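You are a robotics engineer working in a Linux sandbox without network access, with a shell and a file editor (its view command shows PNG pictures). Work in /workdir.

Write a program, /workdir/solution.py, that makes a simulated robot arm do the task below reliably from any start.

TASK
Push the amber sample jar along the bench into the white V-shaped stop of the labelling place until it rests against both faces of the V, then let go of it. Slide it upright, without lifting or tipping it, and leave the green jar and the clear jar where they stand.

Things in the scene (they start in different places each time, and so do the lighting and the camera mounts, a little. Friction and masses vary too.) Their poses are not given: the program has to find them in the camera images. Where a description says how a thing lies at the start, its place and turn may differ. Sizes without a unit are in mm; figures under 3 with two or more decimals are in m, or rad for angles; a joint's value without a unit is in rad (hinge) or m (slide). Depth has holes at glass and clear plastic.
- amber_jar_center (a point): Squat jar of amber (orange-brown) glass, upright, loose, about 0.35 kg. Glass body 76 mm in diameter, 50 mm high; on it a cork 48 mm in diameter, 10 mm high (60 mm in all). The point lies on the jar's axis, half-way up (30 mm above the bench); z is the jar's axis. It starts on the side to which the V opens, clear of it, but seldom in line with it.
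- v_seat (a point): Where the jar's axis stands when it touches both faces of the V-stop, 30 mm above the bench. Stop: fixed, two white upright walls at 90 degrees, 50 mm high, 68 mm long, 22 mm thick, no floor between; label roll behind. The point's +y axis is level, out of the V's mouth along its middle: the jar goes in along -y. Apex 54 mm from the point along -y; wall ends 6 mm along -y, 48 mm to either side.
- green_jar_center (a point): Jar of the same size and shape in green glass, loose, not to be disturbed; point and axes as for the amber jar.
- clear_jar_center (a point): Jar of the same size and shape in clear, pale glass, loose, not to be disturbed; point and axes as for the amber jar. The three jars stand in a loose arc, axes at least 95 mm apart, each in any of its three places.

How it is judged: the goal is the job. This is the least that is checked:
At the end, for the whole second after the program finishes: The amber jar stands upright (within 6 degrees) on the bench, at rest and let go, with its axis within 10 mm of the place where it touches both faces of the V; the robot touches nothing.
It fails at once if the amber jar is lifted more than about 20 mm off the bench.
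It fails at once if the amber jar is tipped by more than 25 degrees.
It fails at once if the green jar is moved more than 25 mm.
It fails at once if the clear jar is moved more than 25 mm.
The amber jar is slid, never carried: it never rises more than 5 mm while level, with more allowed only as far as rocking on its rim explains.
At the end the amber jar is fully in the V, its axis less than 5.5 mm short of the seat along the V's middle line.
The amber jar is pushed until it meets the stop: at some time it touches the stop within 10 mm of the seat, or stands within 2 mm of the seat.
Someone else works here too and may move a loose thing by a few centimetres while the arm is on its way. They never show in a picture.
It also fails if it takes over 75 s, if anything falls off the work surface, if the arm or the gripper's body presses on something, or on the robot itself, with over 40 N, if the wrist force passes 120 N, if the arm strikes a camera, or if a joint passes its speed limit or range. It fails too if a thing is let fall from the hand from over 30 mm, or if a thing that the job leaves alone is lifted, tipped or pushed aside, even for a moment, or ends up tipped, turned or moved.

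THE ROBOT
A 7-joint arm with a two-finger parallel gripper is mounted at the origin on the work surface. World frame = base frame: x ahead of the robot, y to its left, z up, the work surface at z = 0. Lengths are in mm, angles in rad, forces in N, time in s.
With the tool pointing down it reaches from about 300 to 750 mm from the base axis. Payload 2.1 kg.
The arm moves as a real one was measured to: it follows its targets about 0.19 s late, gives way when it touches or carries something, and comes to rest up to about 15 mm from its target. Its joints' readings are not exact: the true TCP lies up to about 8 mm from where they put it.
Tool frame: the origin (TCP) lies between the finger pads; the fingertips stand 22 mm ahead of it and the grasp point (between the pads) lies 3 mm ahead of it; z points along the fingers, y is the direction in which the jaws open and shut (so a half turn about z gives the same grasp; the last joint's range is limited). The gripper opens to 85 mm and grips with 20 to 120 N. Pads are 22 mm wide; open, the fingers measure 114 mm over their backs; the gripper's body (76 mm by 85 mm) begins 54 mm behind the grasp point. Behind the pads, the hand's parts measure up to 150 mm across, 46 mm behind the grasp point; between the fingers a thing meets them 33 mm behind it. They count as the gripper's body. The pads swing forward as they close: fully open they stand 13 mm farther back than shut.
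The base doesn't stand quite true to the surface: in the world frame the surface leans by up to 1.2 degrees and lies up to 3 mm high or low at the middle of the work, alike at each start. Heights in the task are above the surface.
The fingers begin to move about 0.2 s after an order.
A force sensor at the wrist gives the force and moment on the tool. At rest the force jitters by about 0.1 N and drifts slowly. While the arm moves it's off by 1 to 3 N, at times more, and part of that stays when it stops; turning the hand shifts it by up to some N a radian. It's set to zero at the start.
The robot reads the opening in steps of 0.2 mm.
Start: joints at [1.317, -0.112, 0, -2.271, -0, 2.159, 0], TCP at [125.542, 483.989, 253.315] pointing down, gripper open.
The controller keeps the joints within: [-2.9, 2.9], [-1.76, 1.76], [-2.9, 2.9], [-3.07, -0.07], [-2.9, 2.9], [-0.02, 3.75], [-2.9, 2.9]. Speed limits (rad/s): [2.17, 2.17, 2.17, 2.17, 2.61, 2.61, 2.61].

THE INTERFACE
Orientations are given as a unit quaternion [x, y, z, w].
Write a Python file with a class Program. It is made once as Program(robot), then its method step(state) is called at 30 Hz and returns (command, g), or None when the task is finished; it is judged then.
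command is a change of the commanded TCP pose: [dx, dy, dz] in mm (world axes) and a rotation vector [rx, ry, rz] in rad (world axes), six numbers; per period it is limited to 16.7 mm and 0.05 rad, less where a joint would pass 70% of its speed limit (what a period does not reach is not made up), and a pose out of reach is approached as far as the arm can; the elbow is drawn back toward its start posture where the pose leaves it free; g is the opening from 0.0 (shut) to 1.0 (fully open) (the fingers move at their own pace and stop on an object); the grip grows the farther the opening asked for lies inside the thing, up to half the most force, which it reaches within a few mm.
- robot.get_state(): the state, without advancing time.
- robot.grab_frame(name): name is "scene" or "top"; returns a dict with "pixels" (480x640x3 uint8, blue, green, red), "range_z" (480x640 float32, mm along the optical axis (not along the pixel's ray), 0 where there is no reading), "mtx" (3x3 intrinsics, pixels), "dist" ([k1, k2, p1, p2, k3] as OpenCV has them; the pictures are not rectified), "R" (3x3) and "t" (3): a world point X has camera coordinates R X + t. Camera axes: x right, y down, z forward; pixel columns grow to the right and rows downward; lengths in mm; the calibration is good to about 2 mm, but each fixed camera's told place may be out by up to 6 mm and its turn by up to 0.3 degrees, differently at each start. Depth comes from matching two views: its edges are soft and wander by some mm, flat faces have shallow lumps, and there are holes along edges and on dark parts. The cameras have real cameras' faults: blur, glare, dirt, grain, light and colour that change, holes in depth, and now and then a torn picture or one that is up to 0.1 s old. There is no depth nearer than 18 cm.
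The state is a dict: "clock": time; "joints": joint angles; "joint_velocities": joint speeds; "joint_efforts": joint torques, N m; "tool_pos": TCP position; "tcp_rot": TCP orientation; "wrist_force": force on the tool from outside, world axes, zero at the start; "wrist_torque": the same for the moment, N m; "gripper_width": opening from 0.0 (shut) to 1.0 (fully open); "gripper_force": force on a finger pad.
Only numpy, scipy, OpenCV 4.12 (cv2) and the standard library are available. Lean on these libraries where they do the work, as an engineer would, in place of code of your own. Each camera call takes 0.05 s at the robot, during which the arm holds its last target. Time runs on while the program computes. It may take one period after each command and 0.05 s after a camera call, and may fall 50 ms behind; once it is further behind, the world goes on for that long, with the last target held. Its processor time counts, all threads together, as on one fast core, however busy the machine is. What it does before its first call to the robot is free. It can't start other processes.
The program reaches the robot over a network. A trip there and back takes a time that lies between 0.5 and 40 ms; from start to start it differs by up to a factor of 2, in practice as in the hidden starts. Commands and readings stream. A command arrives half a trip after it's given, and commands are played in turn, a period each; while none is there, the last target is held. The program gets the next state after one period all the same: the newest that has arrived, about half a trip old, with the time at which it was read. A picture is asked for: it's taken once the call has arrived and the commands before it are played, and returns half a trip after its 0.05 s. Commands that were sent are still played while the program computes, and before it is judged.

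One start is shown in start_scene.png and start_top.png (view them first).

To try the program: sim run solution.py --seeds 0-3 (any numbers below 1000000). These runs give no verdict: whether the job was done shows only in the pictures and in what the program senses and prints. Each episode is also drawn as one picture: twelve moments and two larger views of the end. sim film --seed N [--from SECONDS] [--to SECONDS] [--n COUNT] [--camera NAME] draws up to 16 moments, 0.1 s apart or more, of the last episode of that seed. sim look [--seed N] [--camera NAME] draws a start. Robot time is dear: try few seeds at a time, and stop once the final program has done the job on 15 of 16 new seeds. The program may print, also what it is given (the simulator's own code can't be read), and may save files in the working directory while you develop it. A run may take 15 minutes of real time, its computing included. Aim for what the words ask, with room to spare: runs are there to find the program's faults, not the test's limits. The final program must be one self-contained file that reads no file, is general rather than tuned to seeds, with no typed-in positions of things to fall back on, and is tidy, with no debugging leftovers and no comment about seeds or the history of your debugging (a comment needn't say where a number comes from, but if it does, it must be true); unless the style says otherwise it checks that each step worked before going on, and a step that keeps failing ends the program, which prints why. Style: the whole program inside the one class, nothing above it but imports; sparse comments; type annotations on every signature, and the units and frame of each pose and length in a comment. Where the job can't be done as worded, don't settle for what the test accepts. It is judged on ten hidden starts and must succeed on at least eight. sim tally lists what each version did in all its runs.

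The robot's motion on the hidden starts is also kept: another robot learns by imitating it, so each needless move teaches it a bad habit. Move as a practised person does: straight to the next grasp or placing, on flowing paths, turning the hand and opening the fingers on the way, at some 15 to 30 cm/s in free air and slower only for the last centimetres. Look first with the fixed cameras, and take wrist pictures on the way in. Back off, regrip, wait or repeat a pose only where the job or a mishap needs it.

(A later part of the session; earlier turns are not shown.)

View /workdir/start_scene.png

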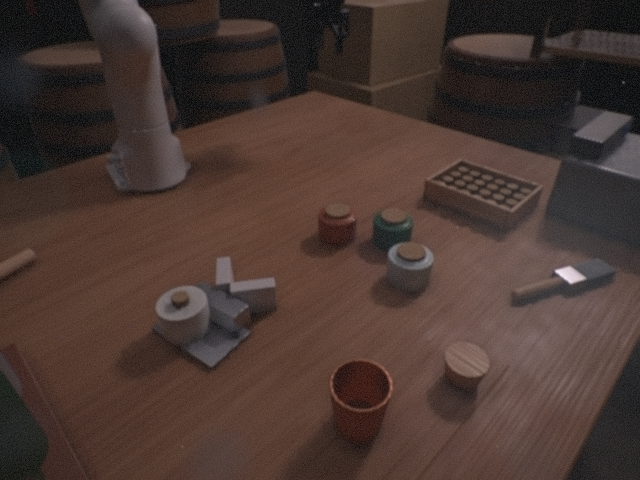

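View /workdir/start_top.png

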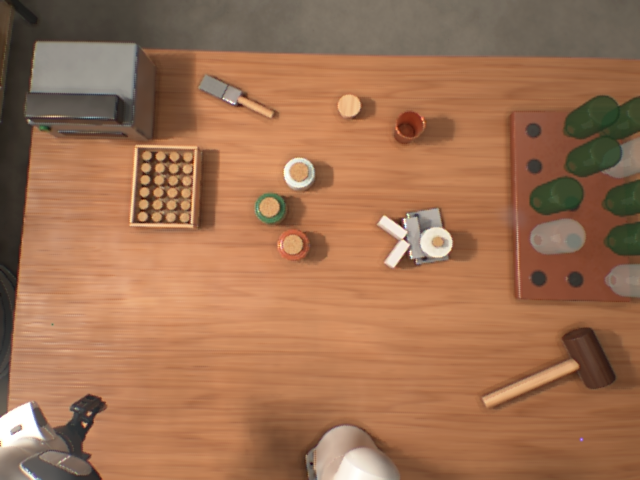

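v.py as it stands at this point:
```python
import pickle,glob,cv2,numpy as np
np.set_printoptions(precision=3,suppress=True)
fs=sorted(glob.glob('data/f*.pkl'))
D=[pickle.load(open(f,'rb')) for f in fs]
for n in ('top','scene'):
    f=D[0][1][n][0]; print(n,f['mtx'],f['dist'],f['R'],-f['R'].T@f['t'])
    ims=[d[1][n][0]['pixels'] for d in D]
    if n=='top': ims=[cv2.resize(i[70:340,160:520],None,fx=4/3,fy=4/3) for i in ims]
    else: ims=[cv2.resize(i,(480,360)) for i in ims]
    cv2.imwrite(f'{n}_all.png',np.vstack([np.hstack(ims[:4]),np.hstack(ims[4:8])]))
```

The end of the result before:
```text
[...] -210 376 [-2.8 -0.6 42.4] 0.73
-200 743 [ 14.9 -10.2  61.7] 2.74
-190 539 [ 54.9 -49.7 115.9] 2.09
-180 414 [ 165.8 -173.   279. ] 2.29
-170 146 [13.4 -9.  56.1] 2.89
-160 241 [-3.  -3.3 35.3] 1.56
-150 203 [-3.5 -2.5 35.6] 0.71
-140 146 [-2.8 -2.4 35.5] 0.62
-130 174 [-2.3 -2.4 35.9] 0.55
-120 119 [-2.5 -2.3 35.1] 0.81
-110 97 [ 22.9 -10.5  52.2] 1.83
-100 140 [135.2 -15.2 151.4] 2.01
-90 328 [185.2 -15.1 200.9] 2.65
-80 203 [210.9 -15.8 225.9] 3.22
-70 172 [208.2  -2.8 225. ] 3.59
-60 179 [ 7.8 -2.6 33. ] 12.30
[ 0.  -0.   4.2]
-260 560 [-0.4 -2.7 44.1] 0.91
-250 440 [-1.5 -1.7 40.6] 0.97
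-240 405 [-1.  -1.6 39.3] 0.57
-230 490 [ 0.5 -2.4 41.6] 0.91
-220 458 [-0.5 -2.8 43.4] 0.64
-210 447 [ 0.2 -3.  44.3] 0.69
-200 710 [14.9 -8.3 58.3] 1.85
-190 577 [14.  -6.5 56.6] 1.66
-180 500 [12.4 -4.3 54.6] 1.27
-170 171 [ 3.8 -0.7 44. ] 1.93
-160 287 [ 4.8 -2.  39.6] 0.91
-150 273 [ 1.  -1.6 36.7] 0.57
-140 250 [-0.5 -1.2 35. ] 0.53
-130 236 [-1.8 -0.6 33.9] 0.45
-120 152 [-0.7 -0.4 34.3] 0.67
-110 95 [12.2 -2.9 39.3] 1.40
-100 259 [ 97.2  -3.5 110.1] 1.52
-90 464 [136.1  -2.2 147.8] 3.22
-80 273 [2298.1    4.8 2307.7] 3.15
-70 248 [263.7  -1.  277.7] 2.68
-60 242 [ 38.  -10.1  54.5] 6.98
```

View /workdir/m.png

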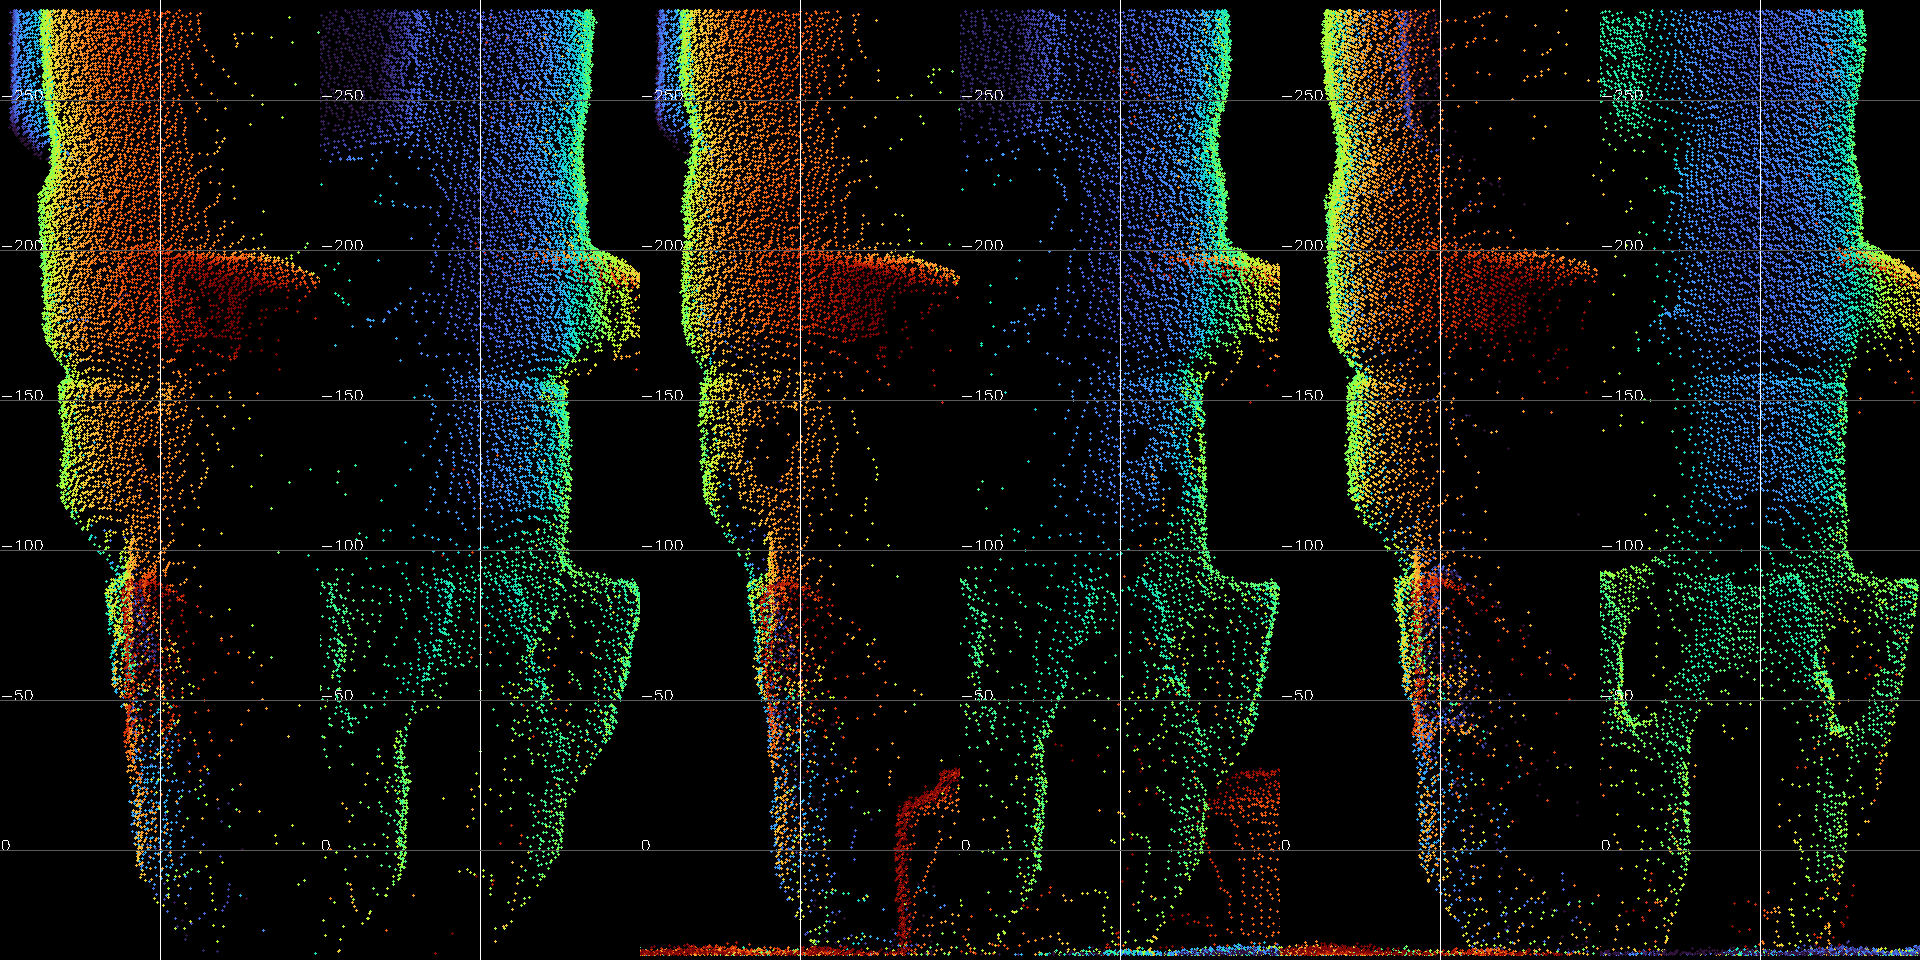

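```bash
cd /workdir; cat > solution.py <<'E'
from collections import deque
from collections.abc import Callable, Iterator
from typing import Any

import cv2
import numpy as np
from scipy.interpolate import BPoly
from scipy.ndimage import map_coordinates
from scipy.optimize import differential_evolution, least_squares, linear_sum_assignment
from scipy.spatial.distance import cdist
from scipy.spatial.transform import Rotation


class Program:
    """Pushes the amber jar into the V-stop, cradled between the half-open fingers.

    Lengths are in mm, angles in rad, forces in N, times in s.
    Bench frame: world x and y as the scene camera sees them, z above the bench.
    Seat frame: origin at the V's seat, +y out of its mouth, z above the bench.
    A hand pose is [x, y, z, yaw] of the downward TCP in the bench frame.
    """

    Command = tuple[np.ndarray, float]  # TCP step [mm, rad; world axes], opening

    PERIOD = 1 / 30
    ARM_LAG = 0.24  # s, from a target to its reading
    ATTEMPTS = 4

    JAR_RADIUS, JAR_HEIGHT = 38.0, 50.0  # mm
    CORK_RADIUS, CORK_TOP = 24.0, 60.0  # mm
    WALL_LENGTH, WALL_THICKNESS, WALL_HEIGHT = 68.0, 22.0, 50.0  # mm
    APEX = 54.0  # mm along the seat frame's -y

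    OPENING, FULL_OPENING = 50.0, 85.0  # mm between the pads
    PAD_WIDTH, FINGER_THICKNESS = 22.0, 14.5  # mm
    # mm from the TCP to the axis of a jar that touches both fingers
    CRADLE = PAD_WIDTH / 2 + (JAR_RADIUS**2 - OPENING**2 / 4) ** 0.5
    # Round parts of the hand: z from, z to, radius (mm, tool frame)
    HAND_CYLINDERS = ((-152.0, -120.0, 37.0), (-225.0, -203.0, 44.0))
    PUSH_Z, HOVER_Z = 43.0, 105.0  # mm, TCP above the bench
    REACH = (310.0, 745.0)  # mm from the base axis
    WRIST_RANGE = 2.7  # rad, to either side
    RUN_IN = 30.0  # mm, straight stretch of the push before the seat

    FREE_SPEED, DESCENT_SPEED, PUSH_SPEED, SEAT_SPEED = 290.0, 150.0, 130.0, 35.0  # mm/s
    BUMP_FORCE, BLOCK_FORCE, SEAT_FORCE = 8.0, 14.0, 7.0
    SEAT_TOLERANCE = 4.5  # mm

    # Map of the bench within reach (mm, bench frame)
    CELL = 3.0
    MAP_ORIGIN = np.array([180.0, -450.0])
    MAP_SHAPE = (220, 290)

    def __init__(self, robot: Any) -> None:
        self.robot = robot
        self.cells = self.MAP_ORIGIN + self.CELL * np.moveaxis(np.indices(self.MAP_SHAPE), 0, -1)
        self.cameras: dict[str, dict] = {}
        self.state: dict = {}
        self.forces: deque = deque(maxlen=3)

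        self.seat = np.zeros(3)  # x, y, turn of the seat frame in the bench frame
        self.jars = np.zeros((3, 2))  # axes in the bench frame, the amber jar first
        self.clutter: dict[str, np.ndarray] = {}  # occupied map cells, by camera
        self.bench = np.zeros(3)  # world z of the bench = bench @ [x, y, 1]
        self.hand_offset = np.zeros(2)  # bench xy of the hand minus its reading

        self.pose = np.zeros(4)  # hand pose asked for last
        self.speed = 0.0  # mm/s along the current path
        self.target = np.zeros(4)  # commanded TCP x, y, z, yaw in the world frame
        self.trim = np.zeros(3)  # world mm added to the target against sag and friction
        self.history: deque = deque(maxlen=30)  # time, world xyz wanted then
        self.script = self.run()

    def step(self, state: dict) -> Command | None:
        self.state = state
        self.forces.append(state["wrist_force"])
        try:
            return next(self.script, None)
        except RuntimeError as error:
            print(f"Stopped: {error}")
            return None

    # The job

    def run(self) -> Iterator[Command]:
        self.survey()
        self.target = np.r_[self.state["tool_pos"], self.tool_yaw()]
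        self.pose = self.hand_pose()
        for _ in range(self.ATTEMPTS):
            path = yield from self.approach()
            trouble = yield from self.descend(path[0])
            trouble = trouble or (yield from self.push(path))
            trouble = trouble or (yield from self.press_home())
            yield from self.withdraw()
            trouble = trouble or self.check_seated()
            if not trouble:
                print("The amber jar rests in the V.")
                return
            print(f"Attempt failed: {trouble}")
            self.update_scene(self.look("scene"))
        raise RuntimeError(f"{trouble}, after {self.ATTEMPTS} attempts")

    def approach(self) -> Iterator[Command]:
        """Brings the hand above the start of a push, and returns that push's hand poses."""
        path, room = self.plan_push()
        for _ in range(self.ATTEMPTS):
            hover = np.r_[path[0, :2], self.HOVER_Z, path[0, 3]]
            above = np.r_[hover[:2], (self.pose[2] + hover[2]) / 2, hover[3]]
            yield from self.glide(self.curve(self.pose, above, hover), self.FREE_SPEED)
            planned_for = self.jars[0].copy()
            view = self.look("scene")
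            if not (self.locate_hand(view) and self.update_scene(view)):
                continue
            moved = np.linalg.norm(self.jars[0] - planned_for)
            if moved < 4 and self.room(path, self.distance_map()) > min(room, 20) - 4:
                return path
            path, room = self.plan_push()
        raise RuntimeError("no steady view of the hand and the amber jar")

    def descend(self, entry: np.ndarray) -> Iterator[Command]:
        """Lowers the fingers behind the jar to the hand pose entry; returns any trouble."""
        rest = self.force()
        ready = np.r_[entry[:2], self.HOVER_Z - 12, entry[3]]
        yield from self.glide(self.curve(self.pose, ready), self.DESCENT_SPEED, 60.0)
        deadline = self.state["clock"] + 2.0
        while np.linalg.norm(self.hand_pose()[:2] - entry[:2]) > 4:
            if self.state["clock"] > deadline:
                return "the hand does not settle above the jar"
            yield self.track(ready)
        for command in self.glide(self.curve(ready, entry), self.DESCENT_SPEED):
            if self.force()[2] - rest[2] > self.BUMP_FORCE:
                return "the fingers came down on something"
            yield command
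        while self.hand_pose()[2] > self.PUSH_Z + 14:
            if self.force()[2] - rest[2] > self.BUMP_FORCE or self.state["clock"] > deadline + 2:
                return "the fingers came down on something"
            yield self.track(entry)
        return None

    def push(self, path: np.ndarray) -> Iterator[Command]:
        """Pushes the jar along the hand poses of path, to the V's mouth; returns any trouble."""
        rest = self.force()
        check_at = 0.45 * np.linalg.norm(self.jars[0] - self.seat[:2])  # mm from the seat
        for command in self.glide(path, self.PUSH_SPEED, 2 * self.SEAT_SPEED, 300.0, 130.0):
            if np.linalg.norm(self.force() - rest) > self.BLOCK_FORCE:
                return "the push is blocked"
            yield command
            if np.linalg.norm(self.cradle(self.pose) - self.seat[:2]) < check_at:
                check_at = 0.0
                view = self.look("scene")
                if self.fit_jar(view, self.cradle(view["hand"])) is None:
                    return "the jar has left the fingers"
        return None

    def press_home(self) -> Iterator[Command]:
        """Advances along the V, yielding sideways, until it resists; returns any trouble."""
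        across, out = self.axes(self.seat[2])
        rest = self.force()[:2]
        pose = self.pose.copy()
        speed = self.speed
        while (short := (self.cradle(pose) - self.seat[:2]) @ out) > -35:
            load = self.force()[:2] - rest
            if load @ out > self.SEAT_FORCE:
                return None
            speed = min(speed + 10, np.clip(3 * short, self.SEAT_SPEED, 2 * self.SEAT_SPEED))
            side = load @ across
            give = 6.0 * (side - np.clip(side, -1.5, 1.5))  # mm/s
            pose[:2] += (give * across - speed * out) * self.PERIOD
            yield self.track(pose, trim=short > 10)
        return "the jar met no stop"

    def withdraw(self) -> Iterator[Command]:
        """Backs off the jar and rises clear of it."""
        hand = self.hand_pose()
        back = hand[:2] - 10 * (self.cradle(hand) - hand[:2]) / self.CRADLE
        clear = np.r_[back, max(hand[2], self.PUSH_Z), self.pose[3]]
        up = np.r_[back, self.HOVER_Z, self.pose[3]]
        self.speed = 0.0
        yield from self.glide(self.curve(self.pose, clear, clear, clear, up), self.DESCENT_SPEED)
        deadline = self.state["clock"] + 1.0
        while self.hand_pose()[2] < self.HOVER_Z - 12 and self.state["clock"] < deadline:
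            yield self.track(up)

    def check_seated(self) -> str | None:
        for _ in range(3):
            jar = self.fit_jar(self.look("scene"), self.seat[:2])
            if jar is not None and np.linalg.norm(jar - self.seat[:2]) < self.SEAT_TOLERANCE:
                return None
        return "the jar is not seen in the seat"

    # Motion

    def force(self) -> np.ndarray:
        return np.mean(self.forces, axis=0)

    def tool_yaw(self) -> float:
        """The tool's turn about world z, unwrapped the way the wrist is."""
        tool_x = Rotation.from_quat(self.state["tcp_rot"]).apply([1, 0, 0])
        joints = self.state["joints"]
        rough = joints[0] + joints[2] - joints[6]
        return rough + self.wrap(np.arctan2(tool_x[1], tool_x[0]) - rough)

    def hand_pose(self) -> np.ndarray:
        x, y, z = self.state["tool_pos"]
        return np.r_[self.hand_offset + [x, y], z - self.bench @ [x, y, 1], self.tool_yaw()]

    def cradle(self, pose: np.ndarray) -> np.ndarray:
        """Bench xy of a jar pushed at the hand pose (or poses)."""
        heading = pose[..., 3] + self.flip
        return pose[..., :2] + self.CRADLE * np.stack([np.cos(heading), np.sin(heading)], -1)

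    def track(self, pose: np.ndarray, trim: bool = True) -> Command:
        """One step to a hand pose; with trim, the arm's standing error is integrated away."""
        self.pose = pose.copy()
        xy = pose[:2] - self.hand_offset
        wanted = np.r_[xy, pose[2] + self.bench @ np.r_[xy, 1]]
        self.history.append(np.r_[self.state["clock"], wanted])
        if trim:
            times, *track = np.array(self.history).T
            then = self.state["clock"] - self.ARM_LAG + np.array([-0.1, 0.0, 0.1])
            before, due, after = np.array([np.interp(then, times, axis) for axis in track]).T
            error = (before + due + after) / 3 - self.state["tool_pos"]
            # Along a fast motion the error is mostly lag, which is left alone.
            velocity = (after - before) / 0.2
            error -= velocity * (error @ velocity) / (velocity @ velocity + 50.0**2)
            self.trim = np.clip(self.trim + 2.5 * self.PERIOD * error, -18, 18)
        change = np.r_[wanted + self.trim, pose[3]] - self.target
        change /= max(1.0, np.linalg.norm(change[:3]) / 15, abs(change[3]) / 0.048)
        self.target += change
        return np.r_[change[:3], 0, 0, change[3]], self.OPENING / self.FULL_OPENING

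    def glide(self, path: np.ndarray, speed: float, end_speed: float = 0.0,
              accel: float = 700.0, turn_length: float = 220.0) -> Iterator[Command]:
        """Follows hand poses with ramped speed (mm/s, mm/s^2); a radian counts turn_length mm."""
        steps = np.linalg.norm(np.diff(path, axis=0) * [1, 1, 1, turn_length], axis=1)
        along = np.r_[0, np.cumsum(steps)]
        done = 0.0
        while done < along[-1]:
            braking = np.sqrt(end_speed**2 + 2 * accel * (along[-1] - done))
            self.speed = min(self.speed + accel * self.PERIOD, speed, braking)
            done += self.speed * self.PERIOD
            yield self.track(np.array([np.interp(done, along, axis) for axis in path.T]))
        self.speed = min(self.speed, end_speed)

    # Planning

    def plan_push(self) -> tuple[np.ndarray, float]:
        """Hand poses of the best push from the jar to the V's mouth, and the room (mm) left."""
        distance = self.distance_map()
        if np.linalg.norm(self.jars[0] - self.seat[:2]) < self.RUN_IN + 10:
            behind = self.jars[0] + np.outer([12.0, 11.0], self.axes(self.seat[2])[1])
            jar, heading = behind[None], np.full((1, 2), self.seat[2] - np.pi / 2)
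        else:
            def cost(shapes: np.ndarray) -> np.ndarray:
                return self.push_cost(shapes, distance)

            bounds = [(-2.0, 2.0), (0.08, 0.7), (-0.4, 0.4), (-1.0, 1.0), (0.08, 0.7),
                      (-0.4, 0.4), (6.0, 15.0)]
            best = differential_evolution(
                cost, bounds, popsize=14, maxiter=50, mutation=(0.4, 0.9), recombination=0.9,
                tol=0.002, polish=False, vectorized=True, updating="deferred", rng=0)
            jar, heading = self.push_curves(best.x[:, None], 80)
        hand = jar[0] - self.CRADLE * np.c_[np.cos(heading[0]), np.sin(heading[0])]
        # Either side of the fingers can push: take the one that turns the hand least.
        yaws = heading[0] + np.array([[0.0], [np.pi]])
        excess = self.wrist_excess(hand, yaws)
        side = np.argmin(100 * excess + abs(yaws[:, 0] - self.pose[3]))
        self.flip = -np.pi * side
        path = np.c_[hand, np.full(len(hand), self.PUSH_Z), yaws[side]]
        room = self.room(path, distance)
        if room < 2 or excess[side] > 0.1:
            raise RuntimeError("there is no free way to push the amber jar into the V")
        return path, room

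    def push_curves(self, shapes: np.ndarray, count: int) -> tuple[np.ndarray, np.ndarray]:
        """Bench xy of the cradle and the fingers' heading along pushes, one per column of shapes.

        A shape is: the direction of departure, four Bezier offsets as shares of the span,
        the fingers' skew to the motion at first, and their gap (mm) to the jar on coming down.
        """
        leave, lead, forward, aside, tail, skew, gap = shapes[..., None]
        across, out = self.axes(self.seat[2])
        start, end = self.jars[0], self.seat[:2] + self.RUN_IN * out
        span = np.linalg.norm(end - start)
        inward = self.seat[2] - np.pi / 2
        control = np.broadcast_arrays(
            start, start + span * lead * np.hstack([np.cos(inward + leave), np.sin(inward + leave)]),
            (start + end) / 2 + span * (forward * out + aside * across),
            end + span * tail * out, end)
        bezier = BPoly(np.array(control)[:, None], [0, 1])
        share = np.linspace(0, 1, count)
        jar, tangent = bezier(share).swapaxes(0, 1), bezier(share, 1).swapaxes(0, 1)
        turn = np.unwrap(np.arctan2(tangent @ across, -tangent @ out)[:, ::-1])[:, ::-1]
        heading = inward + turn + skew * (1 - share) ** 2
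        first = heading[:, :1]
        entry = start - gap * np.hstack([np.cos(first), np.sin(first)])
        return np.concatenate([entry[:, None], jar], 1), np.hstack([first, heading])

    def push_cost(self, shapes: np.ndarray, distance: np.ndarray) -> np.ndarray:
        jar, heading = self.push_curves(shapes, 28)
        steps = np.linalg.norm(np.diff(jar, axis=1), axis=2) + 0.1
        turns = np.diff(heading, axis=1)
        jar_room, finger_room = self.clearances(jar, heading, distance)
        tight = np.maximum(28 - jar_room[:, 1:], 0) ** 3 + np.maximum(24 - finger_room[:, 1:], 0) ** 3
        hand = jar - self.CRADLE * np.stack([np.cos(heading), np.sin(heading)], -1)
        radius = np.linalg.norm(hand, axis=2)
        wrist = np.minimum(self.wrist_excess(hand, heading), self.wrist_excess(hand, heading + np.pi))
        return (steps.sum(1) + 20 * abs(turns).sum(1) + 1200 * (turns**2 / steps).sum(1)
                + 200 * shapes[5] ** 2 + 0.25 * (15 - shapes[6]) ** 3
                + 0.001 * (tight * steps).sum(1) + 0.05 * tight.max(1)
                + 0.08 * np.maximum(22 - finger_room[:, 0], 0) ** 3
                + 10 * abs(radius - np.clip(radius, *self.REACH)).max(1) + 5000 * wrist)

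    def wrist_excess(self, hand: np.ndarray, yaw: np.ndarray) -> np.ndarray:
        """How far the last joint passes its range along TCP paths (bench xy) at these yaws."""
        wrist = np.arctan2(hand[..., 1], hand[..., 0]) - yaw
        return np.maximum(abs(wrist).max(-1) - self.WRIST_RANGE, 0)

    def clearances(self, jar: np.ndarray, heading: np.ndarray,
                   distance: np.ndarray) -> tuple[np.ndarray, np.ndarray]:
        """Free mm around a cradled jar (bench xy) and around the fingers behind it."""
        front, rear = self.PAD_WIDTH / 2 - self.CRADLE, -self.PAD_WIDTH / 2 - self.CRADLE
        inner, outer = self.OPENING / 2, self.OPENING / 2 + self.FINGER_THICKNESS
        corners = np.array([front + 1j * outer, rear + 1j * outer, rear + 1j * inner])
        outline = np.r_[0, corners, corners.conj()]
        points = ((jar - self.MAP_ORIGIN) @ [1, 1j])[..., None] + np.exp(1j * heading)[..., None] * outline
        free = map_coordinates(distance, np.array([points.real, points.imag]) / self.CELL, order=1)
        return free[..., 0] - self.JAR_RADIUS, free[..., 1:].min(-1)

    def room(self, path: np.ndarray, distance: np.ndarray) -> float:
        """The least clearance (mm) along a push, the jar's to the V itself apart."""
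        jar = self.cradle(path)
        jar_room, finger_room = self.clearances(jar, path[:, 3] + self.flip, distance)
        outside = np.linalg.norm(jar - self.seat[:2], axis=1) > self.RUN_IN + 25
        outside[0] = False
        return float(np.r_[jar_room[outside], finger_room].min())

    def distance_map(self) -> np.ndarray:
        """For each map cell, the mm to the nearest thing other than the amber jar."""
        free = ~np.any(list(self.clutter.values()), axis=0)
        distance = self.CELL * cv2.distanceTransform(free.astype(np.uint8), cv2.DIST_L2, 5)
        others = cdist(self.cells.reshape(-1, 2), self.jars[1:]).min(1) - self.JAR_RADIUS
        return np.minimum(distance, others.reshape(self.MAP_SHAPE))

    # Perception

    def survey(self) -> None:
        """Finds the stop and the jars in both cameras, which have to agree."""
        for _ in range(self.ATTEMPTS):
            top, scene = self.look("top"), self.look("scene")
            trouble = self.read_layout(top, scene)
            if not trouble:
                return
        raise RuntimeError(trouble)

    def read_layout(self, top: dict, scene: dict) -> str | None:
        top_seat = self.find_stop(top)
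        if top_seat is None:
            return "the V-stop is not found"
        self.seat = top_seat
        top_jars = self.find_jars(top)
        if len(top_jars) < 3:
            return "the three jars are not found"
        jars = self.match_jars(top_jars, self.find_jars(scene), 35.0)
        seen = ~np.isnan(jars[:, 0])
        if not seen.any():
            return "the scene camera shows no jar"
        shift = np.median((jars - top_jars)[seen], axis=0)  # top camera's xy to the bench frame
        jars[~seen] = top_jars[~seen] + shift
        seat = self.fit_stop(scene, top_seat + np.r_[shift, 0])
        if seat is None or abs(self.wrap(seat[2] - top_seat[2])) > 0.15:
            return "the cameras disagree about the V-stop"
        if np.linalg.norm(np.vstack([jars - top_jars, (seat - top_seat)[:2]]) - shift, axis=1).max() > 9:
            return "the cameras disagree about the layout"
        redness = np.array([self.redness(top, a) + self.redness(scene, b) for a, b in zip(top_jars, jars)])
        order = np.argsort(-redness)
        if redness[order[0]] - redness[order[1]] < 0.04:
            return "no jar is clearly the amber one"
        self.seat, self.jars = seat, jars[order]
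        self.bench = (self.cameras["top"]["plane"] + self.cameras["scene"]["plane"]) / 2
        self.hand_offset = shift / 2
        self.clutter = {"top": self.find_clutter(top["points"] + np.r_[shift, 0]),
                        "scene": self.find_clutter(scene["points"])}
        return None

    def update_scene(self, view: dict) -> bool:
        """Follows what has moved; a hidden jar keeps its place. True if the amber one is seen."""
        jars = self.match_jars(self.jars, self.find_jars(view), 400.0)
        seen = ~np.isnan(jars[:, 0])
        self.jars[seen] = jars[seen]
        self.clutter["scene"] = self.find_clutter(view["points"])
        return bool(seen[0])

    def look(self, name: str) -> dict:
        """Takes a picture; its points are in the camera's world xy and mm above the bench."""
        frame = self.robot.grab_frame(name)
        self.state = self.robot.get_state()
        if name not in self.cameras:
            self.cameras[name] = self.calibrate(frame)
        camera, depth = self.cameras[name], frame["range_z"]
        cloud = camera["origin"] + camera["rays"] * depth[..., None]
        height = np.where(depth > 0, cloud[..., 2], np.float32(np.nan))
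        # Points on a jump in depth float between the two surfaces.
        kernel = np.ones((3, 3), np.uint8)
        jump = cv2.dilate(depth, kernel) - cv2.erode(np.where(depth > 0, depth, np.float32(1e4)), kernel)
        solid = camera["near"] & (height > 12) & (height < 360) & (jump < 22)
        return {"points": cloud[solid], "colours": frame["pixels"][solid], "hand": self.hand_pose(),
                "level": cv2.remap(height, camera["level_map"], None, cv2.INTER_NEAREST,
                                   borderValue=np.nan)}

    def calibrate(self, frame: dict) -> dict:
        """A camera's rays, sheared so that z is above the bench plane it sees."""
        mtx, dist, turn, depth = frame["mtx"], frame["dist"], frame["R"], frame["range_z"]
        flat, _ = cv2.initInverseRectificationMap(mtx, dist, None, np.eye(3), depth.shape[::-1], cv2.CV_32FC2)
        rays = np.dstack([flat, np.ones_like(depth)]) @ turn
        origin = -turn.T @ frame["t"]
        low, high = self.cells[0, 0], self.cells[-1, -1]
        points = (origin + rays[::4, ::4] * depth[::4, ::4, None]).reshape(-1, 3)
        points = points[((points[:, :2] > low) & (points[:, :2] < high)).all(1)]
        design, plane = np.c_[points[:, :2], np.ones(len(points))], np.zeros(3)
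        for band in (25, 10, 6, 6):
            on = abs(points[:, 2] - design @ plane) < band
            plane = np.linalg.lstsq(design[on], points[on, 2], rcond=None)[0]
        # Where each map cell appears at the height of the jars' shoulders and the walls' tops
        level = np.dstack([self.cells, self.cells @ plane[:2] + plane[2] + self.JAR_HEIGHT + 3])
        coarse = cv2.resize(level, None, fx=0.2, fy=0.2).reshape(-1, 3)
        pixels = cv2.projectPoints(coarse, cv2.Rodrigues(turn)[0], frame["t"], mtx, dist)[0]
        pixels = pixels.reshape(self.MAP_SHAPE[0] // 5, -1, 2).astype(np.float32)
        rays[..., 2] -= rays[..., :2] @ plane[:2]
        origin[2] -= origin[:2] @ plane[:2] + plane[2]
        return {"origin": origin.astype(np.float32), "rays": rays.astype(np.float32), "plane": plane,
                "near": rays[..., 2] < 0, "level_map": cv2.resize(pixels, self.MAP_SHAPE[::-1])}

    def find_stop(self, view: dict) -> np.ndarray | None:
        """The seat frame (x, y, turn), by matching the V's outline at every turn."""
        tops = (abs(view["level"] - self.WALL_HEIGHT) < 12).astype(np.float32)
        bare = (view["level"] < 20).astype(np.float32)
        patch = self.CELL * (np.moveaxis(np.indices((57, 57)), 0, -1).reshape(-1, 2) - 28)
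        best, guess = 0.0, None
        for turn in np.arange(-np.pi, np.pi, np.pi / 18):
            gap = self.wall_distance(patch, np.array([0, 0, turn]))
            ahead = patch @ self.axes(turn)[1] > -self.APEX + 10
            score = sum(cv2.filter2D(image, -1, (mask / mask.sum()).reshape(57, 57))
                        for image, mask in ((tops, gap < -3), (bare, (gap > 7) & (gap < 30) & ahead)))
            if score.max() > best:
                best, guess = score.max(), np.r_[self.cells.reshape(-1, 2)[score.argmax()], turn]
        return self.fit_stop(view, guess) if best > 1.45 else None

    def fit_stop(self, view: dict, guess: np.ndarray) -> np.ndarray | None:
        def misfit(seat: np.ndarray, points: np.ndarray) -> np.ndarray:
            return self.prism(self.wall_distance(points[:, :2], seat), points[:, 2] - self.WALL_HEIGHT)

        points = self.around(view["points"], guess[:2], 110.0)
        points = points[(points[:, 2] < 58) & ((points[:, :2] - guess[:2]) @ self.axes(guess[2])[1] > -58)]
        return self.fit(misfit, guess, points[misfit(guess, points) < 12], 120)

    def find_jars(self, view: dict) -> np.ndarray:
        """Axes (xy) of up to three jars on the open side of the V."""
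        level = view["level"]
        votes = (abs(level - 55) < 10).astype(np.float32) - (level < 30)
        disc = cv2.getStructuringElement(cv2.MORPH_ELLIPSE, (21, 21)).astype(np.float32)
        score = cv2.filter2D(votes, -1, disc / disc.sum()).ravel()
        cells = self.cells.reshape(-1, 2)
        likely = (score > 0.35) & ((cells - self.seat[:2]) @ self.axes(self.seat[2])[1] > -15)
        cells, score, jars = cells[likely], score[likely], []
        while len(jars) < 3 and len(cells):
            guess = cells[score.argmax()]
            jar = self.fit_jar(view, guess)
            if jar is not None:
                jars.append(jar)
            apart = np.linalg.norm(cells - guess, axis=1) > 60
            cells, score = cells[apart], score[apart]
        return np.reshape(jars, (-1, 2))

    def fit_jar(self, view: dict, guess: np.ndarray) -> np.ndarray | None:
        def misfit(axis: np.ndarray, points: np.ndarray) -> np.ndarray:
            radius, z = np.linalg.norm(points[:, :2] - axis, axis=1), points[:, 2]
            return np.minimum(self.prism(radius - self.JAR_RADIUS, z - self.JAR_HEIGHT),
                              self.prism(radius - self.CORK_RADIUS, z - self.CORK_TOP))

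        points = self.around(view["points"], guess, self.JAR_RADIUS + 14)
        points = points[(points[:, 2] < 68) & (self.wall_distance(points[:, :2], self.seat) > 3)]
        if np.sum(points[:, 2] > self.CORK_TOP - 5) < 40:
            return None
        return self.fit(misfit, guess, points, 120)

    def locate_hand(self, view: dict) -> bool:
        """Measures where the scene camera sees the hand, against its reading."""
        def misfit(offset: np.ndarray, points: np.ndarray) -> np.ndarray:
            return np.linalg.norm(points[:, :2] - offset, axis=1) - points[:, 2]

        tool_z = Rotation.from_quat(self.state["tcp_rot"]).apply([0, 0, 1])
        points = self.around(view["points"], view["hand"][:2], 70.0) - view["hand"][:3]
        along = points @ tool_z
        radial = (points - np.outer(along, tool_z))[:, :2]
        rings = [np.insert(radial[(along > z0) & (along < z1)], 2, radius, axis=1)
                 for z0, z1, radius in self.HAND_CYLINDERS]
        error = self.fit(misfit, np.zeros(2), np.vstack(rings), 100)
        if error is None or np.linalg.norm(error) > 25:
            return False
        self.hand_offset = self.hand_offset + error
        self.pose[:2] += error
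        return True

    def find_clutter(self, points: np.ndarray) -> np.ndarray:
        """Map cells holding bench-frame points of anything but the jars and the robot."""
        points = points[(points[:, 2] > 14) & (points[:, 2] < 110)]
        hand = self.hand_pose()
        robot = (np.linalg.norm(points[:, :2] - hand[:2], axis=1) < 90) & (points[:, 2] > hand[2] - 45)
        points = points[~robot & (cdist(points[:, :2], self.jars).min(1) > self.JAR_RADIUS + 18)]
        index = np.round((points[:, :2] - self.MAP_ORIGIN) / self.CELL).astype(int)
        index = index[((index >= 0) & (index < self.MAP_SHAPE)).all(1)]
        counts = np.zeros(self.MAP_SHAPE, np.float32)
        np.add.at(counts, tuple(index.T), 1)
        return (counts > 0) & (cv2.boxFilter(counts, -1, (3, 3), normalize=False) >= 5)

    def redness(self, view: dict, axis: np.ndarray) -> float:
        """Red less green of a jar's glass, as a share of its brightness."""
        radius = np.linalg.norm(view["points"][:, :2] - axis, axis=1)
        glass = view["colours"][(radius > self.CORK_RADIUS + 4) & (radius < self.JAR_RADIUS + 2)]
        blue, green, red = glass.sum(0, dtype=float)
        return (red - green) / (blue + green + red + 1)

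    # Geometry

    def wall_distance(self, xy: np.ndarray, seat: np.ndarray) -> np.ndarray:
        """Signed mm from points to the outline of the stop at seat (x, y, turn), all in one frame."""
        x, y = self.axes(seat[2]) @ (xy - seat[:2]).T
        along, behind = (abs(x) + y + self.APEX) / 2**0.5, (abs(x) - y - self.APEX) / 2**0.5
        return self.prism(abs(along - self.WALL_LENGTH / 2) - self.WALL_LENGTH / 2,
                          abs(behind - self.WALL_THICKNESS / 2) - self.WALL_THICKNESS / 2)

    @staticmethod
    def prism(a: np.ndarray, b: np.ndarray) -> np.ndarray:
        """Signed distance to a solid, from those to two of its bounds at right angles."""
        return np.hypot(np.maximum(a, 0), np.maximum(b, 0)) + np.minimum(np.maximum(a, b), 0)

    @staticmethod
    def fit(misfit: Callable, guess: np.ndarray, points: np.ndarray, least: int) -> np.ndarray | None:
        """Robust fit of a shape's pose to points; None unless enough of them lie on it."""
        if len(points) < least:
            return None
        points = points[:: 1 + len(points) // 900].astype(float)
        result = least_squares(misfit, guess, args=(points,), loss="cauchy", f_scale=2.0,
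                               x_scale=[1, 1, 0.02][: len(guess)], ftol=1e-4, max_nfev=25)
        return result.x if np.mean(abs(result.fun) < 4) > 0.5 else None

    @staticmethod
    def around(points: np.ndarray, centre: np.ndarray, radius: float) -> np.ndarray:
        return points[np.hypot(points[:, 0] - centre[0], points[:, 1] - centre[1]) < radius]

    @staticmethod
    def match_jars(known: np.ndarray, found: np.ndarray, limit: float) -> np.ndarray:
        """The found axis for each known one, NaN where there is none within limit mm."""
        gaps = cdist(known, found)
        matched = np.full(known.shape, np.nan)
        for row, column in zip(*linear_sum_assignment(gaps)):
            if gaps[row, column] < limit:
                matched[row] = found[column]
        return matched

    @staticmethod
    def curve(*control: np.ndarray) -> np.ndarray:
        """Hand poses along the Bezier curve with these control poses."""
        return BPoly(np.array(control)[:, None], [0, 1])(np.linspace(0, 1, 60))

    @staticmethod
    def axes(turn: float) -> np.ndarray:
        """Rows: the x and y axes of a frame turned about z."""
        return np.array([[np.cos(turn), np.sin(turn)], [-np.sin(turn), np.cos(turn)]])

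    @staticmethod
    def wrap(angle: float) -> float:
        return (angle + np.pi) % (2 * np.pi) - np.pi
E
cat > off.py <<'E'
import pickle,glob,cv2,numpy as np,time,sys
cv2.setNumThreads(1)
from solution import Program
np.set_printoptions(precision=1,suppress=True,linewidth=200)
class R:
    def __init__(s,d,k=0): s.s,s.f=d; s.k=k
    def get_state(s): return s.s
    def grab_frame(s,n): return s.f[n][min(s.k,len(s.f[n])-1)]
def draw(p,path):
    D=p.distance_map(); im=cv2.resize(np.dstack([np.clip(D*6,0,120).astype(np.uint8)]*3),None,fx=3,fy=3)
    px=lambda q:tuple(int(v) for v in (np.array(q)-p.MAP_ORIGIN+1.5)[::-1])
    for j,c in zip(p.jars,[(0,140,255),(0,255,0),(0,255,0)]): cv2.circle(im,px(j),38,c,2)
    cv2.circle(im,px(p.seat[:2]),38,(255,255,255),1)
    for q in path[::8]:
        cv2.circle(im,px(p.cradle(q)),2,(0,140,255),-1)
        A=p.axes(q[3])
        for s in(1,-1): cv2.polylines(im,[np.int32([px(q[:2]+np.array([a,s*b])@A) for a,b in((11,25),(11,39.5),(-11,39.5),(-11,25))])],True,(255,200,0))
    return cv2.resize(im[::-1,::-1],(480,364),interpolation=cv2.INTER_AREA)
def sheet(ims):
    ims=ims+[ims[0]*0]*(-len(ims)%4)
    cv2.imwrite('m.png',np.vstack([np.hstack(ims[i:i+4]) for i in range(0,len(ims),4)]))
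if __name__=='__main__':
  ims=[]
  for f in sorted(glob.glob('data/f*.pkl')):
    d=pickle.load(open(f,'rb'))
    for k in (0,1):
        r=R(d,k);p=Program(r);p.state=r.s;t=time.process_time();p.survey();t1=time.process_time()
        p.pose=p.hand_pose();path,room=p.plan_push();t2=time.process_time()
        top,sc=p.look('top'),p.look('scene');t3=time.process_time();p.update_scene(sc);t4=time.process_time()
        ts=p.find_stop(top)
        print('%.2f %.2f %.3f %.3f'%(t1-t,t2-t1,t3-t2,t4-t3),p.seat*[1,1,57.3],p.jars.ravel(),'shift',p.hand_offset*2,'Vdiff',(p.seat-ts-np.r_[p.hand_offset*2,0])*[1,1,57.3],'room %.1f'%room,'red',np.array([[p.redness(sc,j),p.redness(top,j-2*p.hand_offset)] for j in p.jars]).T.ravel()*100)
    ims.append(draw(p,path))
  sheet(ims)
E
OMP_NUM_THREADS=1 OPENBLAS_NUM_THREADS=1 python3 off.py
```

View /workdir/m.png

```text
1.33 0.23 0.040 0.067 [ 625.5 -201.3    3.3] [646.   37.2 452.5 154.4 595.3 162.6] shift [-2.4  5.6] Vdiff [0.2 0.9 4.2] room 21.8 red [22.9  2.5 -1.5 22.  -0.  -8. ]
1.24 0.17 0.040 0.065 [ 625.7 -201.1    4. ] [646.5  37.4 453.4 155.4 595.3 162.6] shift [-3.3  5.7] Vdiff [0.7 0.  3.3] room 21.8 red [23.2  2.5 -1.4 22.  -0.1 -7.8]
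1.27 0.27 0.039 0.067 [564.7 -16.   23.3] [559.8 130.2 530.3 231.6 705.9 145.1] shift [  4.2 -11.4] Vdiff [-1.3 -3.9 -0.9] room 17.1 red [22.5  0.1 -8.3 20.2 -0.6 -8.8]
1.25 0.30 0.041 0.066 [565.  -15.1  23.6] [559.9 130.2 530.9 231.5 705.6 145.1] shift [  5.  -11.7] Vdiff [-3.7 -2.  -1.5] room 16.6 red [22.4  0.3 -8.2 20.  -0.3 -7.9]
1.27 0.26 0.040 0.063 [628.4 -89.7  -9.7] [485.4 284.4 475.8 142.1 671.  171.3] shift [-8.5  2.8] Vdiff [ 2.5  2.8 -1. ] room 20.2 red [22.3  1.1 -3.5 23.4  0.8 -8.6]
1.29 0.33 0.042 0.068 [628.2 -89.5 -10.1] [486.3 284.2 475.6 141.7 670.5 171.1] shift [-9.5  3.4] Vdiff [ 0.8  1.1 -2.6] room 20.1 red [22.5  1.2 -3.5 23.4  0.7 -6.9]
1.23 0.22 0.039 0.068 [ 596.7 -181.   -20.5] [538.8 106.2 664.5  76.9 432.8 148.8] shift [-5.6 -6.1] Vdiff [-2.   2.9  3.7] room 20.4 red [20.2  2.3 -2.9 14.1 -0.2 -3.5]
1.28 0.25 0.038 0.064 [ 596.8 -181.2  -20.4] [539.  106.7 664.4  77.2 433.1 148.6] shift [-4.7 -4.9] Vdiff [2.8 3.7 0.3] room 21.5 red [19.8  2.3 -3.  14.1 -0.2 -3.8]
1.22 0.22 0.036 0.068 [ 700.  -110.8   -9. ] [553.6 147.1 612.6 234.7 663.  113.8] shift [-2.2  0.6] Vdiff [ 8.   2.8 -0.8] room 19.3 red [19.4  2.4 -1.2 22.3  0.4 -7.1]
1.13 0.16 0.040 0.057 [ 700.  -110.7   -8.6] [553.1 147.3 612.5 234.8 663.6 114.5] shift [-0.7  0.7] Vdiff [-0.1  0.1  3.8] room 19.4 red [19.5  2.5 -1.5 22.6  0.3 -6.4]
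0.97 0.23 0.042 0.067 [ 544.1 -113.5    4.6] [525.3 149.7 424.8 113.9 698.7 171.9] shift [3.7 2.8] Vdiff [-7.1 -2.6  2.8] room 24.1 red [17.4  5.1 -0.9 25.3 -0.4 -7.7]
1.17 0.22 0.049 0.074 [ 543.9 -114.1    3.9] [524.5 149.3 425.1 114.1 698.9 172.5] shift [1.8 2.2] Vdiff [-3.4 -1.4  5.6] room 24.8 red [16.9  4.9 -0.6 24.  -0.  -9.8]
1.29 0.26 0.052 0.067 [ 590.7 -162.1  -18. ] [604.8  79.4 693.5 140.3 464.7 111.4] shift [ 0.3 -1.8] Vdiff [-2.9 -0.4  1.2] room 20.3 red [ 26.1   3.4  -5.4  14.6   0.3 -11.2]
1.24 0.25 0.033 0.051 [ 590.6 -162.2  -17.7] [603.9  79.5 693.7 141.  464.7 111.9] shift [0.1 1.9] Vdiff [ 5.7  0.2 -1.4] room 20.8 red [25.9  3.4 -6.  12.9  0.3 -9.9]
1.33 0.17 0.031 0.041 [507.7 -32.6 -13.1] [673.3  69.8 417.4 125.1 570.4 213.4] shift [1.  1.7] Vdiff [-0.4  1.6 -5.1] room 39.3 red [10.1  3.8 -2.1 23.4 -0.1 -8.6]
0.96 0.15 0.031 0.044 [508.5 -32.6 -13.6] [673.2  69.6 417.2 124.6 570.8 213.4] shift [0.2 2.2] Vdiff [ 2.   6.  -2.1] room 37.8 red [10.   3.8 -1.7 23.7 -0.1 -9. ]
```

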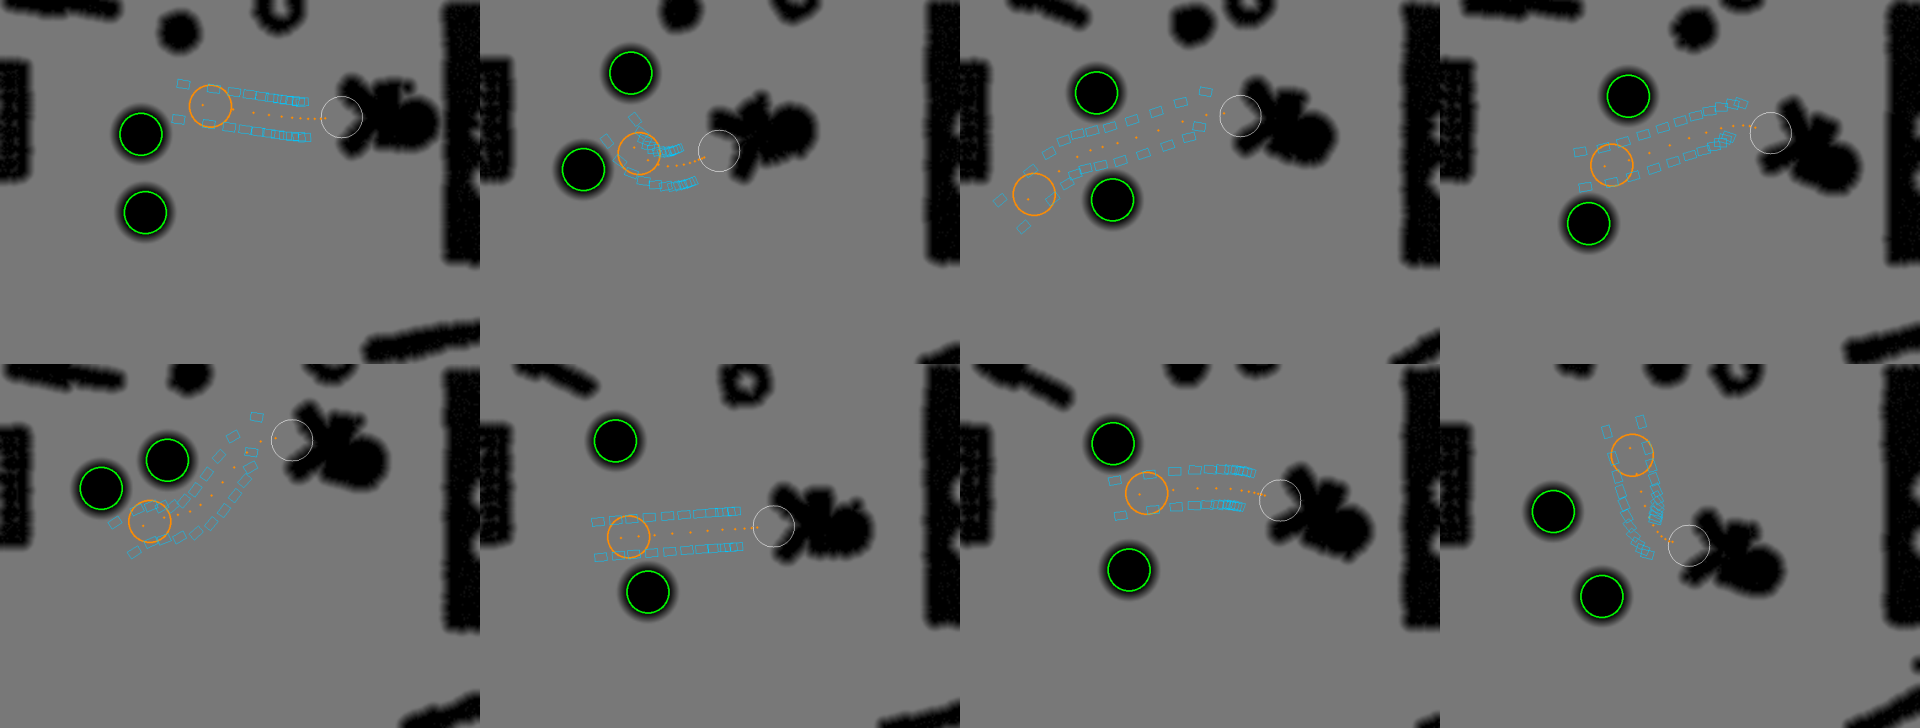

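```bash
cd /workdir; python3 - <<'E'
s=open('solution.py').read()
def rep(a,b):
    global s
    assert s.count(a)==1,a
    s=s.replace(a,b)
rep('''        flat, _ = cv2.initInverseRectificationMap(mtx, dist, None, np.eye(3), depth.shape[::-1], cv2.CV_32FC2)
        rays = np.dstack([flat, np.ones_like(depth)]) @ turn
''','''        # The lens model is smooth: it is worked out on a coarse grid and interpolated.
        pixels = np.moveaxis(np.indices(depth.shape)[::-1], 0, -1).astype(np.float32)
        coarse = cv2.resize(pixels, None, fx=0.25, fy=0.25)
        flat = cv2.undistortPoints(coarse.reshape(-1, 1, 2), mtx, dist).reshape(coarse.shape)
        rays = cv2.resize(np.insert(flat, 2, 1, axis=2) @ turn, depth.shape[::-1])
''')
rep('''        return self.fit_stop(view, guess) if best > 1.45 else None''','''        return guess if best > 1.45 else None''')
rep('''        return self.fit(misfit, guess, points[misfit(guess, points) < 12], 120)
''','''        rough = self.fit(misfit, guess, points[misfit(guess, points) < 14], 120)
        return rough if rough is None else self.fit(misfit, rough, points[misfit(rough, points) < 6], 120)
''')
rep("> 0.15:\n            return \"the cameras dis","> 0.25:\n            return \"the cameras dis")
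rep("axis=1).max() > 9:","axis=1).max() > 11:")
rep('''        patch = self.CELL * (np.moveaxis(np.indices((57, 57)), 0, -1).reshape(-1, 2) - 28)
''','''        patch = self.CELL * (np.moveaxis(np.indices((57, 57)), 0, -1).reshape(-1, 2) - 28)
''')
open('solution.py','w').write(s)
E
cat > prof.py <<'E'
from off import *
import cProfile,pstats
d=pickle.load(open(sorted(glob.glob('data/f*.pkl'))[0],'rb'))
r=R(d);p=Program(r);p.state=r.s
def f():
    p.survey();p.pose=p.hand_pose();p.plan_push()
cProfile.run('f()','/tmp/pr');pstats.Stats('/tmp/pr').sort_stats('cumtime').print_stats(25)
E
export OMP_NUM_THREADS=1 OPENBLAS_NUM_THREADS=1; python3 prof.py | cut -c1-150; python3 off.py | cut -c1-170
```

```text
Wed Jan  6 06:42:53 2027    /tmp/pr

         40520 function calls (40413 primitive calls) in 1.283 seconds

   Ordered by: cumulative time
   List reduced from 380 to 25 due to restriction <25>

   ncalls  tottime  percall  cumtime  percall filename:lineno(function)
        1    0.000    0.000    1.283    1.283 {built-in method builtins.exec}
        1    0.000    0.000    1.283    1.283 <string>:1(<module>)
        1    0.000    0.000    1.283    1.283 /workdir/prof.py:5(f)
        1    0.000    0.000    1.031    1.031 /workdir/solution.py:347(survey)
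        1    0.001    0.001    0.910    0.910 /workdir/solution.py:356(read_layout)
        1    0.005    0.005    0.702    0.702 /workdir/solution.py:437(find_stop)
       36    0.008    0.000    0.677    0.019 {built-in method builtins.sum}
       74    0.676    0.009    0.676    0.009 {filter2D}
      108    0.004    0.000    0.669    0.006 /workdir/solution.py:446(<genexpr>)
        1    0.000    0.000    0.252    0.252 /workdir/solution.py:247(plan_push)
       19    0.000    0.000    0.223    0.012 {built-in method builtins.next}
       20    0.000    0.000    0.175    0.009 /workdir/solution.py:254(cost)
       20    0.014    0.001    0.174    0.009 /workdir/solution.py:299(push_cost)
        2    0.044    0.022    0.121    0.060 /workdir/solution.py:394(look)
        2    0.003    0.001    0.119    0.060 /workdir/solution.py:461(find_jars)
        8    0.000    0.000    0.117    0.015 /workdir/solution.py:542(fit)


1.03 0.23 0.039 0.065 [ 625.5 -201.3    3.4] [646.   37.2 452.5 154.4 595.3 162.6] shift [-2.4  5.6] Vdiff [ 1.  -5.9  3.4] room 22.0 red [22.9  2.5 -1.5 22.  -0.  -8. ]
0.97 0.21 0.039 0.064 [ 625.6 -201.2    4.1] [646.5  37.4 453.4 155.4 595.3 162.6] shift [-3.3  5.7] Vdiff [ 1.8 -5.9  4.1] room 22.2 red [23.2  2.5 -1.4 22.  -0.1 -7.8]
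1.02 0.24 0.038 0.065 [564.8 -16.   23.5] [559.8 130.2 530.3 231.6 705.9 145.1] shift [  4.2 -11.4] Vdiff [ 2.6 -1.6  3.5] room 17.2 red [22.5  0.1 -8.3 20.2 -0.6 -8.8]
0.99 0.25 0.038 0.061 [565.  -15.2  23.1] [559.9 130.2 530.9 231.5 705.6 145.1] shift [  5.  -11.7] Vdiff [ 2.  -0.6  3.1] room 16.8 red [22.4  0.3 -8.2 20.  -0.3 -7.9]
0.97 0.33 0.040 0.063 [628.5 -89.8  -9.1] [485.4 284.4 475.8 142.1 671.  171.3] shift [-8.5  2.8] Vdiff [ 1.  -2.6  0.9] room 20.4 red [22.3  1.1 -3.5 23.4  0.8 -8.6]
0.94 0.34 0.038 0.067 [628.3 -89.6 -10.1] [486.3 284.2 475.6 141.7 670.5 171.1] shift [-9.5  3.4] Vdiff [ 1.7 -3.  -0.1] room 20.1 red [22.5  1.2 -3.5 23.4  0.7 -6.9]
0.97 0.24 0.040 0.081 [ 596.7 -181.   -20.5] [538.8 106.2 664.5  76.9 432.8 148.8] shift [-5.6 -6.1] Vdiff [ 2.3  2.1 -0.5] room 21.1 red [20.2  2.3 -2.9 14.1 -0.2 -3.5]
1.00 0.29 0.038 0.075 [ 596.7 -181.1  -20.5] [539.  106.7 664.4  77.2 433.1 148.6] shift [-4.7 -4.9] Vdiff [ 1.5 -2.2 -0.5] room 21.0 red [19.8  2.3 -3.  14.1 -0.2 -3.8]
1.03 0.24 0.041 0.068 [ 699.9 -110.8   -9.1] [553.6 147.1 612.6 234.7 663.  113.8] shift [-2.2  0.6] Vdiff [ 9.1 -0.4  0.9] room 19.3 red [19.4  2.4 -1.2 22.3  0.4 -7.1]
0.93 0.24 0.041 0.070 [ 700.  -110.6   -8.7] [553.1 147.3 612.5 234.8 663.6 114.5] shift [-0.7  0.7] Vdiff [ 4.7 -0.3  1.3] room 19.7 red [19.5  2.5 -1.5 22.6  0.3 -6.4]
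0.96 0.24 0.038 0.069 [ 544.5 -113.     4.1] [525.3 149.7 424.8 113.9 698.7 171.9] shift [3.7 2.8] Vdiff [-2.1 -1.8  4.1] room 25.4 red [17.4  5.1 -0.9 25.3 -0.4 -7.7]
0.98 0.24 0.038 0.068 [ 544.1 -114.     4.2] [524.5 149.3 425.1 114.1 698.9 172.5] shift [1.8 2.2] Vdiff [-0.7 -2.3  4.2] room 23.5 red [16.9  4.9 -0.6 24.  -0.  -9.8]
0.95 0.22 0.039 0.061 [ 590.7 -162.1  -17.8] [604.8  79.4 693.5 140.3 464.7 111.4] shift [ 0.2 -1.8] Vdiff [ 2.5 -1.3  2.2] room 21.1 red [ 26.1   3.4  -5.4  14.6   0.3 -
0.99 0.26 0.038 0.068 [ 590.7 -162.1  -17.9] [603.9  79.5 693.7 141.  464.7 111.9] shift [0.1 1.9] Vdiff [ 2.6 -5.   2.1] room 20.7 red [25.9  3.4 -6.  12.9  0.3 -9.9]
0.97 0.20 0.037 0.064 [507.7 -32.6 -13. ] [673.3  69.8 417.4 125.1 570.4 213.4] shift [1.  1.7] Vdiff [-0.3  1.7 -3. ] room 39.3 red [10.1  3.8 -2.1 23.4 -0.1 -8.6]
0.97 0.26 0.039 0.064 [508.6 -32.5 -13.1] [673.2  69.6 417.2 124.6 570.8 213.4] shift [0.2 2.2] Vdiff [ 1.4  1.3 -3.1] room 37.2 red [10.   3.8 -1.7 23.7 -0.1 -9. ]
```

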